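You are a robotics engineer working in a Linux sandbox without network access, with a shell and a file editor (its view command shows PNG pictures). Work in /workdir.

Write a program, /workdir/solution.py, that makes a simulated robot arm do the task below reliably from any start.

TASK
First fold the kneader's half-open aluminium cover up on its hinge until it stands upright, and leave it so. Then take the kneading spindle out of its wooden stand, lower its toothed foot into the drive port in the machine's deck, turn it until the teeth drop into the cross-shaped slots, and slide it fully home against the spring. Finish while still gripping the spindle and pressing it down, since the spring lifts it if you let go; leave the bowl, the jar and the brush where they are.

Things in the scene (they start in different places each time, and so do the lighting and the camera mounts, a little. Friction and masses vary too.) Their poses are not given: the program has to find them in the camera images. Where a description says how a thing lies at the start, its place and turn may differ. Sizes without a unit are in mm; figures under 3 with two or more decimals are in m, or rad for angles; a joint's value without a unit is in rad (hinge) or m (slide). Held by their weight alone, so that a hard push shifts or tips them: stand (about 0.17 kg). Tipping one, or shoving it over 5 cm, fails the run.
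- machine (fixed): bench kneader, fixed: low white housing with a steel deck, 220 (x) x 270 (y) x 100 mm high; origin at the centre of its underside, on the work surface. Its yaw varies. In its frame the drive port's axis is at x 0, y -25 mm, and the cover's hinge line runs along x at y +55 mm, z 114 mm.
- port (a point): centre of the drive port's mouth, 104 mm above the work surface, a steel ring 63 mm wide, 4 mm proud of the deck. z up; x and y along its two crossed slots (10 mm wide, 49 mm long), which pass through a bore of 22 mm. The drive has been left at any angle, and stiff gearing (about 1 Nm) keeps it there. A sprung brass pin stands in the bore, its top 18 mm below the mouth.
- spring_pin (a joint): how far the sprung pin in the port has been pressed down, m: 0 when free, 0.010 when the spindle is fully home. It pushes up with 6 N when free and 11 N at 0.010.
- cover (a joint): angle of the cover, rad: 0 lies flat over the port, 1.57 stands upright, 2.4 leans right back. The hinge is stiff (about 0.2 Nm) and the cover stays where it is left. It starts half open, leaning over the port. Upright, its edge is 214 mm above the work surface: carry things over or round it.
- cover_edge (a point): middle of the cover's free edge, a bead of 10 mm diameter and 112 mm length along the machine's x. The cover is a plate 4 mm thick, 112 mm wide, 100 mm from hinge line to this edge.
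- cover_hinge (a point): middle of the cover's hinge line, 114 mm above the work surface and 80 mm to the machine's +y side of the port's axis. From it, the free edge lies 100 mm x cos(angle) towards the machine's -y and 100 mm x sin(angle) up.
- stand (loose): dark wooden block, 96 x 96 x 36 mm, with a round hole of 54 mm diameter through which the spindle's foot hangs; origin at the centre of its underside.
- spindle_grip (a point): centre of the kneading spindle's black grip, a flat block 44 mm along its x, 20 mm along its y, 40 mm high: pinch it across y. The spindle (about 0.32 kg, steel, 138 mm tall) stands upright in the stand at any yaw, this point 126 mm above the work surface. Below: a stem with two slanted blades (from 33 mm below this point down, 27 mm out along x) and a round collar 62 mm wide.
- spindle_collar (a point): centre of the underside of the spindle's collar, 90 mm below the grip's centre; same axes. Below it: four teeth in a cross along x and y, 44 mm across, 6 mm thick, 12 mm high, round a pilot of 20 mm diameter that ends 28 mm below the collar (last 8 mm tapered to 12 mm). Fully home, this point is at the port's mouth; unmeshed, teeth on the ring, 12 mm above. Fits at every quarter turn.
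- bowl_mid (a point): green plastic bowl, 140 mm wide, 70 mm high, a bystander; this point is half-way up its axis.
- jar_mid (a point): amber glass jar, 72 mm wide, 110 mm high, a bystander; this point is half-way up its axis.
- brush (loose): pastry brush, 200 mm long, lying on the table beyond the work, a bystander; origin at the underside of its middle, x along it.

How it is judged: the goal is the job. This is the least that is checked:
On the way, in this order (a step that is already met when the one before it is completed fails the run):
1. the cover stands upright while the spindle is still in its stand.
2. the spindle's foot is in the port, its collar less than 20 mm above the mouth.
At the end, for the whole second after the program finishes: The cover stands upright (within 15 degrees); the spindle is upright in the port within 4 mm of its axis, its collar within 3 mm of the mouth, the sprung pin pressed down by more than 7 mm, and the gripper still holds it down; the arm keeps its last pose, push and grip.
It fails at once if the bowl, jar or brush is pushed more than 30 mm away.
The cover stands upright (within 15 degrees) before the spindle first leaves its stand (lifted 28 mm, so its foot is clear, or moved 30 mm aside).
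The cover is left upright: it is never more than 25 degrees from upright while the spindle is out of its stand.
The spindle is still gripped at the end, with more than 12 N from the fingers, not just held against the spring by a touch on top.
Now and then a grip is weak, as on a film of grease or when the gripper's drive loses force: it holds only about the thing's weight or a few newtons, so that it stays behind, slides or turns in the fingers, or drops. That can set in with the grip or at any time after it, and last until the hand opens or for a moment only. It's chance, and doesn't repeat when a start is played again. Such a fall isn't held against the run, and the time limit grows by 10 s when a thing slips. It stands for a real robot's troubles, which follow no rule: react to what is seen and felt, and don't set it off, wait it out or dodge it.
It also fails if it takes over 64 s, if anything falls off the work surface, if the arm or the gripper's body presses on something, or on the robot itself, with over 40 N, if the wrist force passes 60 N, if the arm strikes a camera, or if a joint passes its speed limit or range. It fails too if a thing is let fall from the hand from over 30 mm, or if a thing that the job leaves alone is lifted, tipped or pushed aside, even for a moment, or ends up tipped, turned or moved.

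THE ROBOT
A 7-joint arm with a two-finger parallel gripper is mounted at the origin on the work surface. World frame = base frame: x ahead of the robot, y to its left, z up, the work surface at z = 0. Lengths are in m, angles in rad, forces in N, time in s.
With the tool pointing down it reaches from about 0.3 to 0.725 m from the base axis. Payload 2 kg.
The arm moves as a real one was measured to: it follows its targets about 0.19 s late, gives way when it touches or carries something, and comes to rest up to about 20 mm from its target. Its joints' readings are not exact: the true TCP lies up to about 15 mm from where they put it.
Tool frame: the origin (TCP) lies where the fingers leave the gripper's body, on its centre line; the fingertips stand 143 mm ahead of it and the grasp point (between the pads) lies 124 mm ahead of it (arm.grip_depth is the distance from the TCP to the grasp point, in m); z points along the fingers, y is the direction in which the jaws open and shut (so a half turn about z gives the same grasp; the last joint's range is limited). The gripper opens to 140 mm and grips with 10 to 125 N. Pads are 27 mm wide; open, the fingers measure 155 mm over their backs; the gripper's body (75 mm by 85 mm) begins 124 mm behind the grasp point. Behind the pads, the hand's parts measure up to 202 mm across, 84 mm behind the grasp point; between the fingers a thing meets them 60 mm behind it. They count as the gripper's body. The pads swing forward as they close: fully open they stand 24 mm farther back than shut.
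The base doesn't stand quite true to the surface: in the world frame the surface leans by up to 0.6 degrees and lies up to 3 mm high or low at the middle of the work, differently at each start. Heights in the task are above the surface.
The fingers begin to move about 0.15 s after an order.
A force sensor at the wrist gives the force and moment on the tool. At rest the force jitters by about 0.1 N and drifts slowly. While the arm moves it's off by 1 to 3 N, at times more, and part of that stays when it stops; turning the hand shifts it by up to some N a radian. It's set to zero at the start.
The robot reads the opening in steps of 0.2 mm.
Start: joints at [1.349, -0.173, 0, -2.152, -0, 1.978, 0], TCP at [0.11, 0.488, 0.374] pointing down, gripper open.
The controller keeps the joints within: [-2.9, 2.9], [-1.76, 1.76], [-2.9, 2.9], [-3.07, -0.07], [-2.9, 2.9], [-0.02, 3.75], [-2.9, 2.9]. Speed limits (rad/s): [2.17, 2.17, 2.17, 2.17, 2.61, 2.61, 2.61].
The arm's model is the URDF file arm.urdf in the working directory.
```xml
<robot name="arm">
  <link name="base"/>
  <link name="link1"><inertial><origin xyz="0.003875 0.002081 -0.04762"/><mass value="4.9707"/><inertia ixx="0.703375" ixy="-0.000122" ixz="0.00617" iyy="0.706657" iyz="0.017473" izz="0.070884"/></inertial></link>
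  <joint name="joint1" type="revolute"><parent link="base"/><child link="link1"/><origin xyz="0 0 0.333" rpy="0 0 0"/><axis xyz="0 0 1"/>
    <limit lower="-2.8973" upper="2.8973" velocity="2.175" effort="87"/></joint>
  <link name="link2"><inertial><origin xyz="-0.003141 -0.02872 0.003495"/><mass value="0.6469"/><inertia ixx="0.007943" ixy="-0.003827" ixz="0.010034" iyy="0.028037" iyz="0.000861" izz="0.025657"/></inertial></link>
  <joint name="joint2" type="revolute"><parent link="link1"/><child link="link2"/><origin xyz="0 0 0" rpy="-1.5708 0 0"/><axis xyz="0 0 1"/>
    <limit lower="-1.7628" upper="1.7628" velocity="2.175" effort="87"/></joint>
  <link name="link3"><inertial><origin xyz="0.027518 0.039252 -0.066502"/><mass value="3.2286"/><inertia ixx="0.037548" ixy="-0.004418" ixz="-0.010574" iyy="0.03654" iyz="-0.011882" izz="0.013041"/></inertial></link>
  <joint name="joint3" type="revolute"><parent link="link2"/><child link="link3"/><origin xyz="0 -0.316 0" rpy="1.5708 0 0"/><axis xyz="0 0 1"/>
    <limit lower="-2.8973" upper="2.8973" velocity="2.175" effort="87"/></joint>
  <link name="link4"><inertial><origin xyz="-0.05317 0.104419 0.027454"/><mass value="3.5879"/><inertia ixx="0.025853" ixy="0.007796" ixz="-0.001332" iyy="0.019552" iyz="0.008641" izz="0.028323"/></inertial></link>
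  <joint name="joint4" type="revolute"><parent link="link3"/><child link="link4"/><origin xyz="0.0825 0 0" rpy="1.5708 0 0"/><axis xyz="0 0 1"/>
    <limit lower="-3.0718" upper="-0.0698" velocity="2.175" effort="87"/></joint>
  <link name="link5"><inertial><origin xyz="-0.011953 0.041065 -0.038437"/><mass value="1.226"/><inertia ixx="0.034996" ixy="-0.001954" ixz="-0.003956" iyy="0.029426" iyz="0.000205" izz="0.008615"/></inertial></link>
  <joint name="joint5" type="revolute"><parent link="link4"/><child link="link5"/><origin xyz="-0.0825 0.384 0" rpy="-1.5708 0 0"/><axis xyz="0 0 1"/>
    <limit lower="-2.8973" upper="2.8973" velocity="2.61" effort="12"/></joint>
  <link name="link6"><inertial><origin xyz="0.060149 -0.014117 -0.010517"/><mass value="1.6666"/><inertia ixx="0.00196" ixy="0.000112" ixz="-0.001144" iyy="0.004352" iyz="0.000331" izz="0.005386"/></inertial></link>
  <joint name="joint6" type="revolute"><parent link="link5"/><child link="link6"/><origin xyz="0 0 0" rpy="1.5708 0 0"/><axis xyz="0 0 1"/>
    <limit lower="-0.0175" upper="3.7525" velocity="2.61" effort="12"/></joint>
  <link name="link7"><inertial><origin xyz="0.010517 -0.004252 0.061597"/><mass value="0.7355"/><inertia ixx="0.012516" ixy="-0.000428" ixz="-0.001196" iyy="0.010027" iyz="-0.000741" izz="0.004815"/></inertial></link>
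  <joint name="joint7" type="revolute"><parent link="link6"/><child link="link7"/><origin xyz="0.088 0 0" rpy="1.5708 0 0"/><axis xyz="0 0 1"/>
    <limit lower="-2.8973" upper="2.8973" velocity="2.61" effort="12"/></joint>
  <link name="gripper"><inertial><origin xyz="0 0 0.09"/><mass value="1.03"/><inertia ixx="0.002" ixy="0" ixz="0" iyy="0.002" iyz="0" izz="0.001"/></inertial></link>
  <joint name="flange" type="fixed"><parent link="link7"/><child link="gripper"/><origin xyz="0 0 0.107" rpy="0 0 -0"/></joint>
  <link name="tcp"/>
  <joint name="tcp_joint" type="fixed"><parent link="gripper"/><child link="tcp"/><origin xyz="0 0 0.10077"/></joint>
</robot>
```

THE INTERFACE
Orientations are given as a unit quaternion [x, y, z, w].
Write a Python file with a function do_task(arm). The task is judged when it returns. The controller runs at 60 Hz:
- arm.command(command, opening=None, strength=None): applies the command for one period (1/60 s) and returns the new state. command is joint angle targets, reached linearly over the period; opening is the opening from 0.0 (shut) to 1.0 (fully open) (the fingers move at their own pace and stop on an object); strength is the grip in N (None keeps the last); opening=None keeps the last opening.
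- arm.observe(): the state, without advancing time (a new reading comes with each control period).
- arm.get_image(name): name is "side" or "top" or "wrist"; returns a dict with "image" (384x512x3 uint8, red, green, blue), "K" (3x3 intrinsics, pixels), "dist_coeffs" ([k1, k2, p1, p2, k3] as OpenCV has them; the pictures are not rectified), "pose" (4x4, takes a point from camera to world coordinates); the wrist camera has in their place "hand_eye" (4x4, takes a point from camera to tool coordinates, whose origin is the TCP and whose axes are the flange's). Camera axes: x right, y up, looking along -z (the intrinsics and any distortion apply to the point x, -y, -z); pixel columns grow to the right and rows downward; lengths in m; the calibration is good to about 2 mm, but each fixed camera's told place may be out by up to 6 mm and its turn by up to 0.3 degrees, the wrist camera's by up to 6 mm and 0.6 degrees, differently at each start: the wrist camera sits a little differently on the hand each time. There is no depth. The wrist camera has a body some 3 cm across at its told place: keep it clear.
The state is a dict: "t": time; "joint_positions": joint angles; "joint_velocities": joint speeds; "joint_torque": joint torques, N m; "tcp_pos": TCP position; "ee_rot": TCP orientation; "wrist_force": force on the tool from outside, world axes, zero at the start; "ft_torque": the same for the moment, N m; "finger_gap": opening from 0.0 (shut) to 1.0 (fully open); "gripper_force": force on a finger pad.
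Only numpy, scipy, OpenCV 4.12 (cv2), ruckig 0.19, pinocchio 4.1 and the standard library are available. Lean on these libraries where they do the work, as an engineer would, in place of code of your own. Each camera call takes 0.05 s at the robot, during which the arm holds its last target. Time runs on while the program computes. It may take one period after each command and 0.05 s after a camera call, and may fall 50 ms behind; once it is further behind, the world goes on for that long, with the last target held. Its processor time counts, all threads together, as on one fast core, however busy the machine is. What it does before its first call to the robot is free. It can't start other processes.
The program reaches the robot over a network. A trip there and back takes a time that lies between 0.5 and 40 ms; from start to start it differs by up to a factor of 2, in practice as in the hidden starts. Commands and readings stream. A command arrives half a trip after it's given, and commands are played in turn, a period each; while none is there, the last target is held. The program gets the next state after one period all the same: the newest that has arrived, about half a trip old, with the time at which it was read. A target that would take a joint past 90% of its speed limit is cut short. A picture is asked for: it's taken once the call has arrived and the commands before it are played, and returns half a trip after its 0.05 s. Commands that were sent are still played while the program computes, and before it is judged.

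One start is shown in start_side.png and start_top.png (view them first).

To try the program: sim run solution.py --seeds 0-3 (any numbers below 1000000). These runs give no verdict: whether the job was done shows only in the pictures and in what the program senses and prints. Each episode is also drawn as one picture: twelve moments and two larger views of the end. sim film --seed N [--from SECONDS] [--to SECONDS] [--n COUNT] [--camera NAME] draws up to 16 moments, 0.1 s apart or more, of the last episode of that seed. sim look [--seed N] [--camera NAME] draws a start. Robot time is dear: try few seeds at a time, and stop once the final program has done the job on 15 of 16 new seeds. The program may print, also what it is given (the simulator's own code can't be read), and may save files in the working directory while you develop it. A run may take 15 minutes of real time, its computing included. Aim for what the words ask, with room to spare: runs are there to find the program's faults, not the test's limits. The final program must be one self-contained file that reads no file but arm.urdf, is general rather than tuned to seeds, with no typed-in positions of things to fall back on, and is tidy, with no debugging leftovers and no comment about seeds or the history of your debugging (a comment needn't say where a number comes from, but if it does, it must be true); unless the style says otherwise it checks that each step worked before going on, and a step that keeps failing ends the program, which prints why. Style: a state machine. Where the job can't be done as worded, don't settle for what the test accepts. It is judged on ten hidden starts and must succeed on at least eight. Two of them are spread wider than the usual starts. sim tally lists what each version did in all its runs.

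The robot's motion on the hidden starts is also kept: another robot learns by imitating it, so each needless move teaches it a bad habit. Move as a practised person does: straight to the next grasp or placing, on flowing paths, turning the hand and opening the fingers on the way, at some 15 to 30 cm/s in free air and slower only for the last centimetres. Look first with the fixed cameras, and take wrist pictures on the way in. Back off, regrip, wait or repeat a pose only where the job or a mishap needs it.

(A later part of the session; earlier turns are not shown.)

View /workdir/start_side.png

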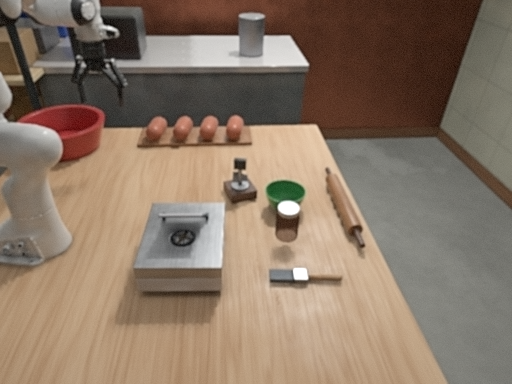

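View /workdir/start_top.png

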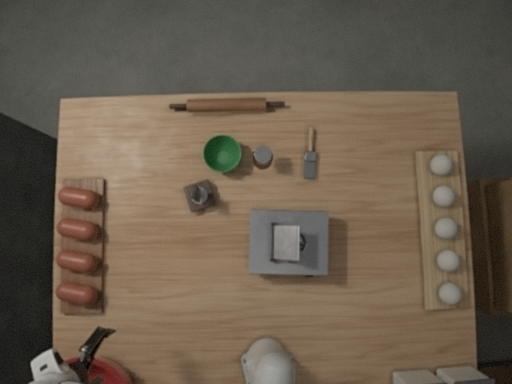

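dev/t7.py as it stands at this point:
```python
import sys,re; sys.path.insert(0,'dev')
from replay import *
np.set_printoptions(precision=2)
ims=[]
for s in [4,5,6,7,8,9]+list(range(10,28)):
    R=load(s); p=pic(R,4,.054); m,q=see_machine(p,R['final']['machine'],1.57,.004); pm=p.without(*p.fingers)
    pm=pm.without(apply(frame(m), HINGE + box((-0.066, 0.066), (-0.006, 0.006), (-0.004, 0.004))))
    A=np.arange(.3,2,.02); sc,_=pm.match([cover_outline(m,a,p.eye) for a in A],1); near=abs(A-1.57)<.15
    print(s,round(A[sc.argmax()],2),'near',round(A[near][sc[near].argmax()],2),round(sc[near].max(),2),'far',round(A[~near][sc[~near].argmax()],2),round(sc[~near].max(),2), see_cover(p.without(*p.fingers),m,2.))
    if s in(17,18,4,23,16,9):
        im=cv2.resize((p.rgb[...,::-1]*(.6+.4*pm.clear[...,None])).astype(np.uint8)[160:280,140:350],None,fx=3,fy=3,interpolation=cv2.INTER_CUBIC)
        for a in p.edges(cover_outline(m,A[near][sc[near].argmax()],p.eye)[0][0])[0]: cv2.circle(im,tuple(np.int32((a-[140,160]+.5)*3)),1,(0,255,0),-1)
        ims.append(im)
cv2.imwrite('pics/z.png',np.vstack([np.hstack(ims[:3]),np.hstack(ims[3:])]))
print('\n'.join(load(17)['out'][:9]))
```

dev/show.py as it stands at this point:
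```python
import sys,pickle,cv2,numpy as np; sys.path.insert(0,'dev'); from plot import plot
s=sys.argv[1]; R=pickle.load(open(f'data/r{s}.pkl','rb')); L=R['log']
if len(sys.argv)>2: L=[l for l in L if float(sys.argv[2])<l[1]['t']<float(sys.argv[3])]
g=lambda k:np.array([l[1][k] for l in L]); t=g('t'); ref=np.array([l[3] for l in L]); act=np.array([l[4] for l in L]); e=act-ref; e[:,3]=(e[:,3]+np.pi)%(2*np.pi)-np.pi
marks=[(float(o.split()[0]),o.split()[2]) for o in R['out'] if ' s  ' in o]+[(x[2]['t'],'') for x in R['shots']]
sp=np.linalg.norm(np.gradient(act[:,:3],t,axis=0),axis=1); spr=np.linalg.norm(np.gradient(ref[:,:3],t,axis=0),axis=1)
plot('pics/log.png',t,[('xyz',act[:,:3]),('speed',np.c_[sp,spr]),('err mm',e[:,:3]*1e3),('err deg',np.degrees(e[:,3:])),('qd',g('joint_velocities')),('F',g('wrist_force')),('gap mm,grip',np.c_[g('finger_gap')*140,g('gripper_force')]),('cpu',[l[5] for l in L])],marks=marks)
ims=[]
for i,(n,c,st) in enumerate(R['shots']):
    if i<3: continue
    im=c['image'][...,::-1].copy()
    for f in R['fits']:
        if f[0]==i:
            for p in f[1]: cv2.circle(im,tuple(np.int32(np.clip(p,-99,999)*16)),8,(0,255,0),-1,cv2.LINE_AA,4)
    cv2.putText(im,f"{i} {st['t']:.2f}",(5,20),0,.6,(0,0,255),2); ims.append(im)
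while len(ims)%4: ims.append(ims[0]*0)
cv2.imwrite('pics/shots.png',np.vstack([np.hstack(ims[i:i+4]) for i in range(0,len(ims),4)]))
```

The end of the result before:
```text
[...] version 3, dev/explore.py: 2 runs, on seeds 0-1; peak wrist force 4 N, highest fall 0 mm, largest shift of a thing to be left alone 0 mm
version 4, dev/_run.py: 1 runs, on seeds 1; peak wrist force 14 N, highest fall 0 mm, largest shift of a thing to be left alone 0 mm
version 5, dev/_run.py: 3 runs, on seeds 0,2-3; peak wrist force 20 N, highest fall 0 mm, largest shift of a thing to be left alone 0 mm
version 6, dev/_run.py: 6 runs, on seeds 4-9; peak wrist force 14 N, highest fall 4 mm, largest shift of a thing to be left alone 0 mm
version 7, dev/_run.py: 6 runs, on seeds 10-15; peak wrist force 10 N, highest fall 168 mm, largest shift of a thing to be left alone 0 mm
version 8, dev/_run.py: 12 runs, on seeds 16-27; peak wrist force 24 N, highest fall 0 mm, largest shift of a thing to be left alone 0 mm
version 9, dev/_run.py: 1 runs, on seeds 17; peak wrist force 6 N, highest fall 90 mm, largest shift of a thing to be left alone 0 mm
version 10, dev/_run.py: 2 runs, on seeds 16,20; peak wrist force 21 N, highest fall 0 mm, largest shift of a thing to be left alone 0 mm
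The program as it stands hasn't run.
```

```bash
cd /workdir && sed -n 998,1135p solution.py; python dev/t7.py
```

```text
    def let_go(self):
        """Open the hand at the stand and rise to where the spindle can be seen."""
        robot = self.robot
        robot.halt()
        robot.opening, robot.wanted_load = APPROACH_GAP / MAX_GAP, 0.0
        robot.run(robot.now + 0.8, lambda: robot.gap > 2 * GRIP_SIZE[1])
        robot.move_vertically(self.spindle[2] + 0.12, CLIMB_SPEED)
        robot.run(robot.path.end - 0.1)
        return self.reach_spindle

    def carry(self):
        """Bring the spindle over the port, its teeth in line with the slots, and aim by a last picture."""
        robot, hover = self.robot, self.seated_pose(HOVER_HEIGHT)
        robot.move_level(self.way_round(hover), TRAVEL_SPEED, floor=self.carrying_floor)
        robot.move_level(hover, CLIMB_SPEED, robot.path.end - 0.6, self.carrying_floor)
        robot.move_vertically(hover[2], DESCENT_SPEED, robot.path.end - 0.4, self.carrying_floor)
        if robot.run(robot.time_when(lambda pose: np.linalg.norm(pose[:2] - hover[:2]) < 0.012
                                     and pose[2] < hover[2] + 0.06), self.hand_is_empty):
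            return self.retry(self.find_again, "the spindle fell from the fingers")
        picture = robot.glance()
        self.look_at_held(picture)
        machine = self.look_at_machine(picture.without(*spindle_bodies(frame(picture.hand) @ frame(self.held))), 0.003)
        print("DBG port", None if machine is None else (apply(frame(machine), PORT)-self.port)*1e3)
        if machine is not None:
            self.machine = machine
        robot.move_level(self.seated_pose(HOVER_HEIGHT), NEAR_SPEED)
        return self.insert

    def insert(self):
        """Lower the pilot into the bore."""
        robot = self.robot
        robot.move_vertically(self.seated_pose(0)[2], INSERT_SPEED, robot.path.end - 0.25)
        robot.run(robot.path.end, lambda: self.collar_height() < PILOT_LENGTH + 0.004 or self.hand_is_empty())
        self.unloaded, self.first_touch, robot.touching = robot.force(12), None, True
        robot.run(robot.path.end + 0.3, lambda: self.collar_height() < TOOTH_HEIGHT + 0.005 or self.pressure() > HOME_FORCE
                  or self.hand_is_empty())
        if self.hand_is_empty():
            return self.retry(self.find_again, "the spindle fell from the fingers")
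        if self.collar_height() > TOOTH_HEIGHT + 0.007:
            return self.retry(self.back_off, "the pilot missed the bore")
        return self.press

    def back_off(self):
        """Rise from the port to aim anew."""
        robot = self.robot
        robot.halt()
        robot.wanted_load = SPINDLE_WEIGHT
        robot.move_vertically(self.seated_pose(CARRY_HEIGHT)[2], NEAR_SPEED)
        robot.run(robot.path.end - 0.3)
        robot.touching = False
        robot.run(robot.path.end)
        self.look_at_held(robot.glance(), 0.0)
        return self.carry

    def press(self):
        """Press against the spring until the spindle stops, and judge by height and force where it is."""
        robot = self.robot

        def sinks():
            if self.first_touch is None and self.pressure(2) > TOUCH_FORCE:
                self.first_touch = self.collar_height()
            return self.collar_height() < -0.011 or self.hand_is_empty()

        robot.wanted_load = SPINDLE_WEIGHT - SPRING_FORCE
        robot.run(robot.path.end - robot.lead, sinks)
        robot.wanted_load = SPINDLE_WEIGHT - PRESS_FORCE
        robot.run(robot.now + 0.45, sinks)
        robot.run(robot.now + 0.6, lambda: sinks() or (robot.speed < 0.003 and self.pressure(8) > HOME_FORCE))
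        if self.pressure() < HOME_FORCE:
            robot.wanted_load = 0.0
        self.look_at_held(robot.glance())
        if self.hand_is_empty():
            return self.retry(self.find_again, "the spindle fell from the fingers")
        height = self.collar_height()
        print("DBG end", height, self.first_touch, robot.force(6) - self.unloaded, robot.gap, robot.state["gripper_force"])
        if height > TOOTH_HEIGHT + 0.008:
            return self.retry(self.back_off, "the pilot missed the bore")
        if not self.grip_is_firm() or self.pressure() < HOME_FORCE or abs(self.held[2]) > 0.014:
            return self.retry(self.regrip, "the spindle slips in the fingers")
        height_by_touch = height if self.first_touch is None else PIN_TRAVEL - (self.first_touch - height)
        if (height + height_by_touch) / 2 > TOOTH_HEIGHT / 2:
            return self.retry(self.turn, "the teeth rest on the ring")
        return None

    def turn(self):
        """Turn the spindle under light pressure, a little one way and then the other, until its teeth drop in."""
        robot = self.robot
        robot.wanted_load = SPINDLE_WEIGHT - SPRING_FORCE / 2
        start, resting = robot.path.goal, self.collar_height()
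        way = np.sign(robot.state["joint_positions"][6]) or 1.0  # the long sweep unwinds the wrist
        for angle in (-0.2, np.pi / 2):
            robot.move(self.seated_pose(0, start[3] + way * angle), 0.45 * TURN_RADIUS)
            if robot.run(robot.path.end + 0.1, lambda: self.collar_height() < resting - 0.0015):
                yaw = start[3] + wrap(robot.hand[3] - start[3])
                robot.halt()
                robot.move(self.seated_pose(0, yaw), TURN_RADIUS)
                self.slots = yaw
                break
        return self.press

    def regrip(self):
        """With the spindle standing on the sprung pin, open the fingers and take a fresh grip."""
        robot = self.robot
        robot.halt()
        robot.wanted_load = 0.0
        yaw = robot.path.goal[3]
        robot.move(self.seated_pose(PIN_TRAVEL, yaw), NEAR_SPEED)
        robot.run(robot.path.end + 0.1)
        robot.opening, robot.touching = 0.04 / MAX_GAP, False
        robot.run(robot.now + 0.8, lambda: robot.gap > 0.03)
        self.held, self.first_touch = padded([0, 0, 0.002]), None
        robot.move(self.seated_pose(PIN_TRAVEL, yaw), NEAR_SPEED)
        robot.run(robot.path.end - 0.1)
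        self.unloaded = robot.force(8) - [0, 0, SPINDLE_WEIGHT]
        robot.opening, robot.touching = 0.0, True
        robot.run(robot.now + 0.8, self.grip_is_firm)
        if self.hand_is_empty():
            return self.retry(self.find_again, "the spindle fell from the fingers")
        self.look_at_held(robot.glance(), 0.0)
        robot.move_vertically(self.seated_pose(0, yaw)[2], INSERT_SPEED)
        return self.press

    def find_again(self):
        robot = self.robot
        robot.halt()
        robot.wanted_load = 0.0
        robot.run(robot.now + 1.5)
        robot.shoot("top"); robot.shoot("side"); robot.glance()
        raise GiveUp("lost")


def do_task(arm):
    for _ in range(2):  # touch memory now, while time is free, so that image work later doesn't wait for it
        np.ones(3_900_000)
    Job(arm).run()
4 1.54 near 1.54 0.27 far 0.34 0.19 (np.float64(1.5399999999999994), np.float64(0.27444193760554))
5 1.5 near 1.5 0.25 far 1.18 0.24 (np.float64(1.4999999999999993), np.float64(0.24859019120534262))
6 1.6 near 1.6 0.29 far 1.18 0.23 (np.float64(1.5799999999999994), np.float64(0.2668582995732625))
7 1.54 near 1.54 0.35 far 0.5 0.22 (np.float64(1.5399999999999994), np.float64(0.34906987349192303))
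8 1.54 near 1.54 0.35 far 0.3 0.21 (np.float64(1.5399999999999994), np.float64(0.34662357966105145))
9 1.52 near 1.52 0.27 far 0.54 0.2 (np.float64(1.5399999999999994), np.float64(0.2664900819460551))
10 1.54 near 1.54 0.34 far 1.14 0.29 (np.float64(1.5399999999999994), np.float64(0.3360817035039266))
11 1.54 near 1.54 0.33 far 0.3 0.21 (np.float64(1.5399999999999994), np.float64(0.32659173011779785))
12 1.54 near 1.54 0.35 far 0.32 0.2 (np.float64(1.5399999999999994), np.float64(0.3500535885492961))
13 1.5 near 1.5 0.31 far 0.5 0.21 (np.float64(1.4999999999999993), np.float64(0.3135770757993062))
14 1.52 near 1.52 0.33 far 0.7 0.18 (np.float64(1.4999999999999993), np.float64(0.322721262772878))
15 1.52 near 1.52 0.29 far 0.82 0.19 (np.float64(1.5399999999999994), np.float64(0.2810323238372803))
16 1.52 near 1.52 0.27 far 0.84 0.19 (np.float64(1.4999999999999993), np.float64(0.26994738976160687))
17 1.52 near 1.52 0.28 far 0.6 0.23 (np.float64(1.4999999999999993), np.float64(0.2757825056711833))
18 1.54 near 1.54 0.29 far 0.3 0.23 (np.float64(1.5399999999999994), np.float64(0.2928297122319539))
19 1.52 near 1.52 0.28 far 0.36 0.22 (np.float64(1.4999999999999993), np.float64(0.2812696695327759))
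20 1.6 near 1.6 0.31 far 0.3 0.2 (np.float64(1.5799999999999994), np.float64(0.3068012595176697))
21 1.54 near 1.54 0.39 far 0.78 0.25 (np.float64(1.5399999999999994), np.float64(0.3944949706395467))
22 1.56 near 1.56 0.37 far 1.14 0.24 (np.float64(1.5399999999999994), np.float64(0.369459589322408))
23 1.54 near 1.54 0.27 far 0.5 0.21 (np.float64(1.5399999999999994), np.float64(0.2719202438990275))
24 1.52 near 1.52 0.31 far 1.18 0.26 (np.float64(1.5399999999999994), np.float64(0.2910059293111165))
25 1.58 near 1.58 0.31 far 0.78 0.21 (np.float64(1.5799999999999994), np.float64(0.31034698088963825))
26 1.56 near 1.56 0.27 far 0.52 0.25 (np.float64(1.5799999999999994), np.float64(0.2669238845507304))
27 1.58 near 1.58 0.31 far 0.56 0.21 (np.float64(1.5799999999999994), np.float64(0.30645954608917236))
 0.00 s  survey
 0.24 s  reach_cover
DBG cover 0.8999999999999997 0.8999999999999997 0.47958258787790936
 2.48 s  raise_cover
 4.31 s  check_cover
DBG cover 0.5799999999999998 0.2422220508257548 slots 0.6632251157578453 0.894328301354896
DBG cal [ 4.3  8.4  6.5 -7.9 13.5 -9.1 27.4  1.1  0.2  1.3  2.8 -3.4 -0.1  1.7 -1.2  0.7]
 4.62 s  setback: the cover isn't upright yet
 4.62 s  reach_cover
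```

View /workdir/pics/z.png

```bash
cd /workdir && python dev/show.py 20 && echo ok
```

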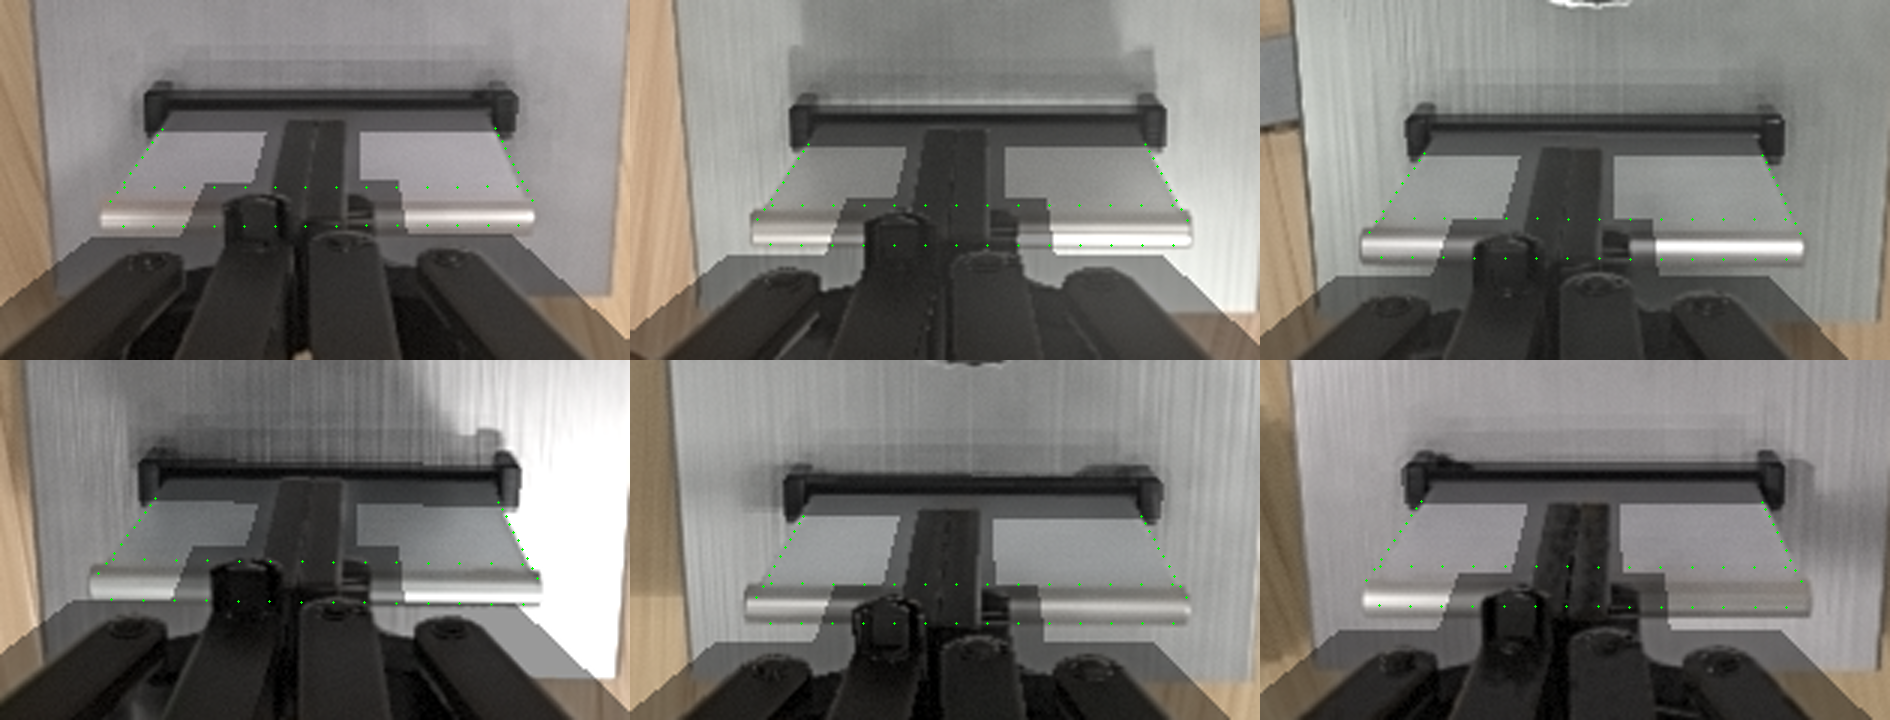

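```text
ok
```

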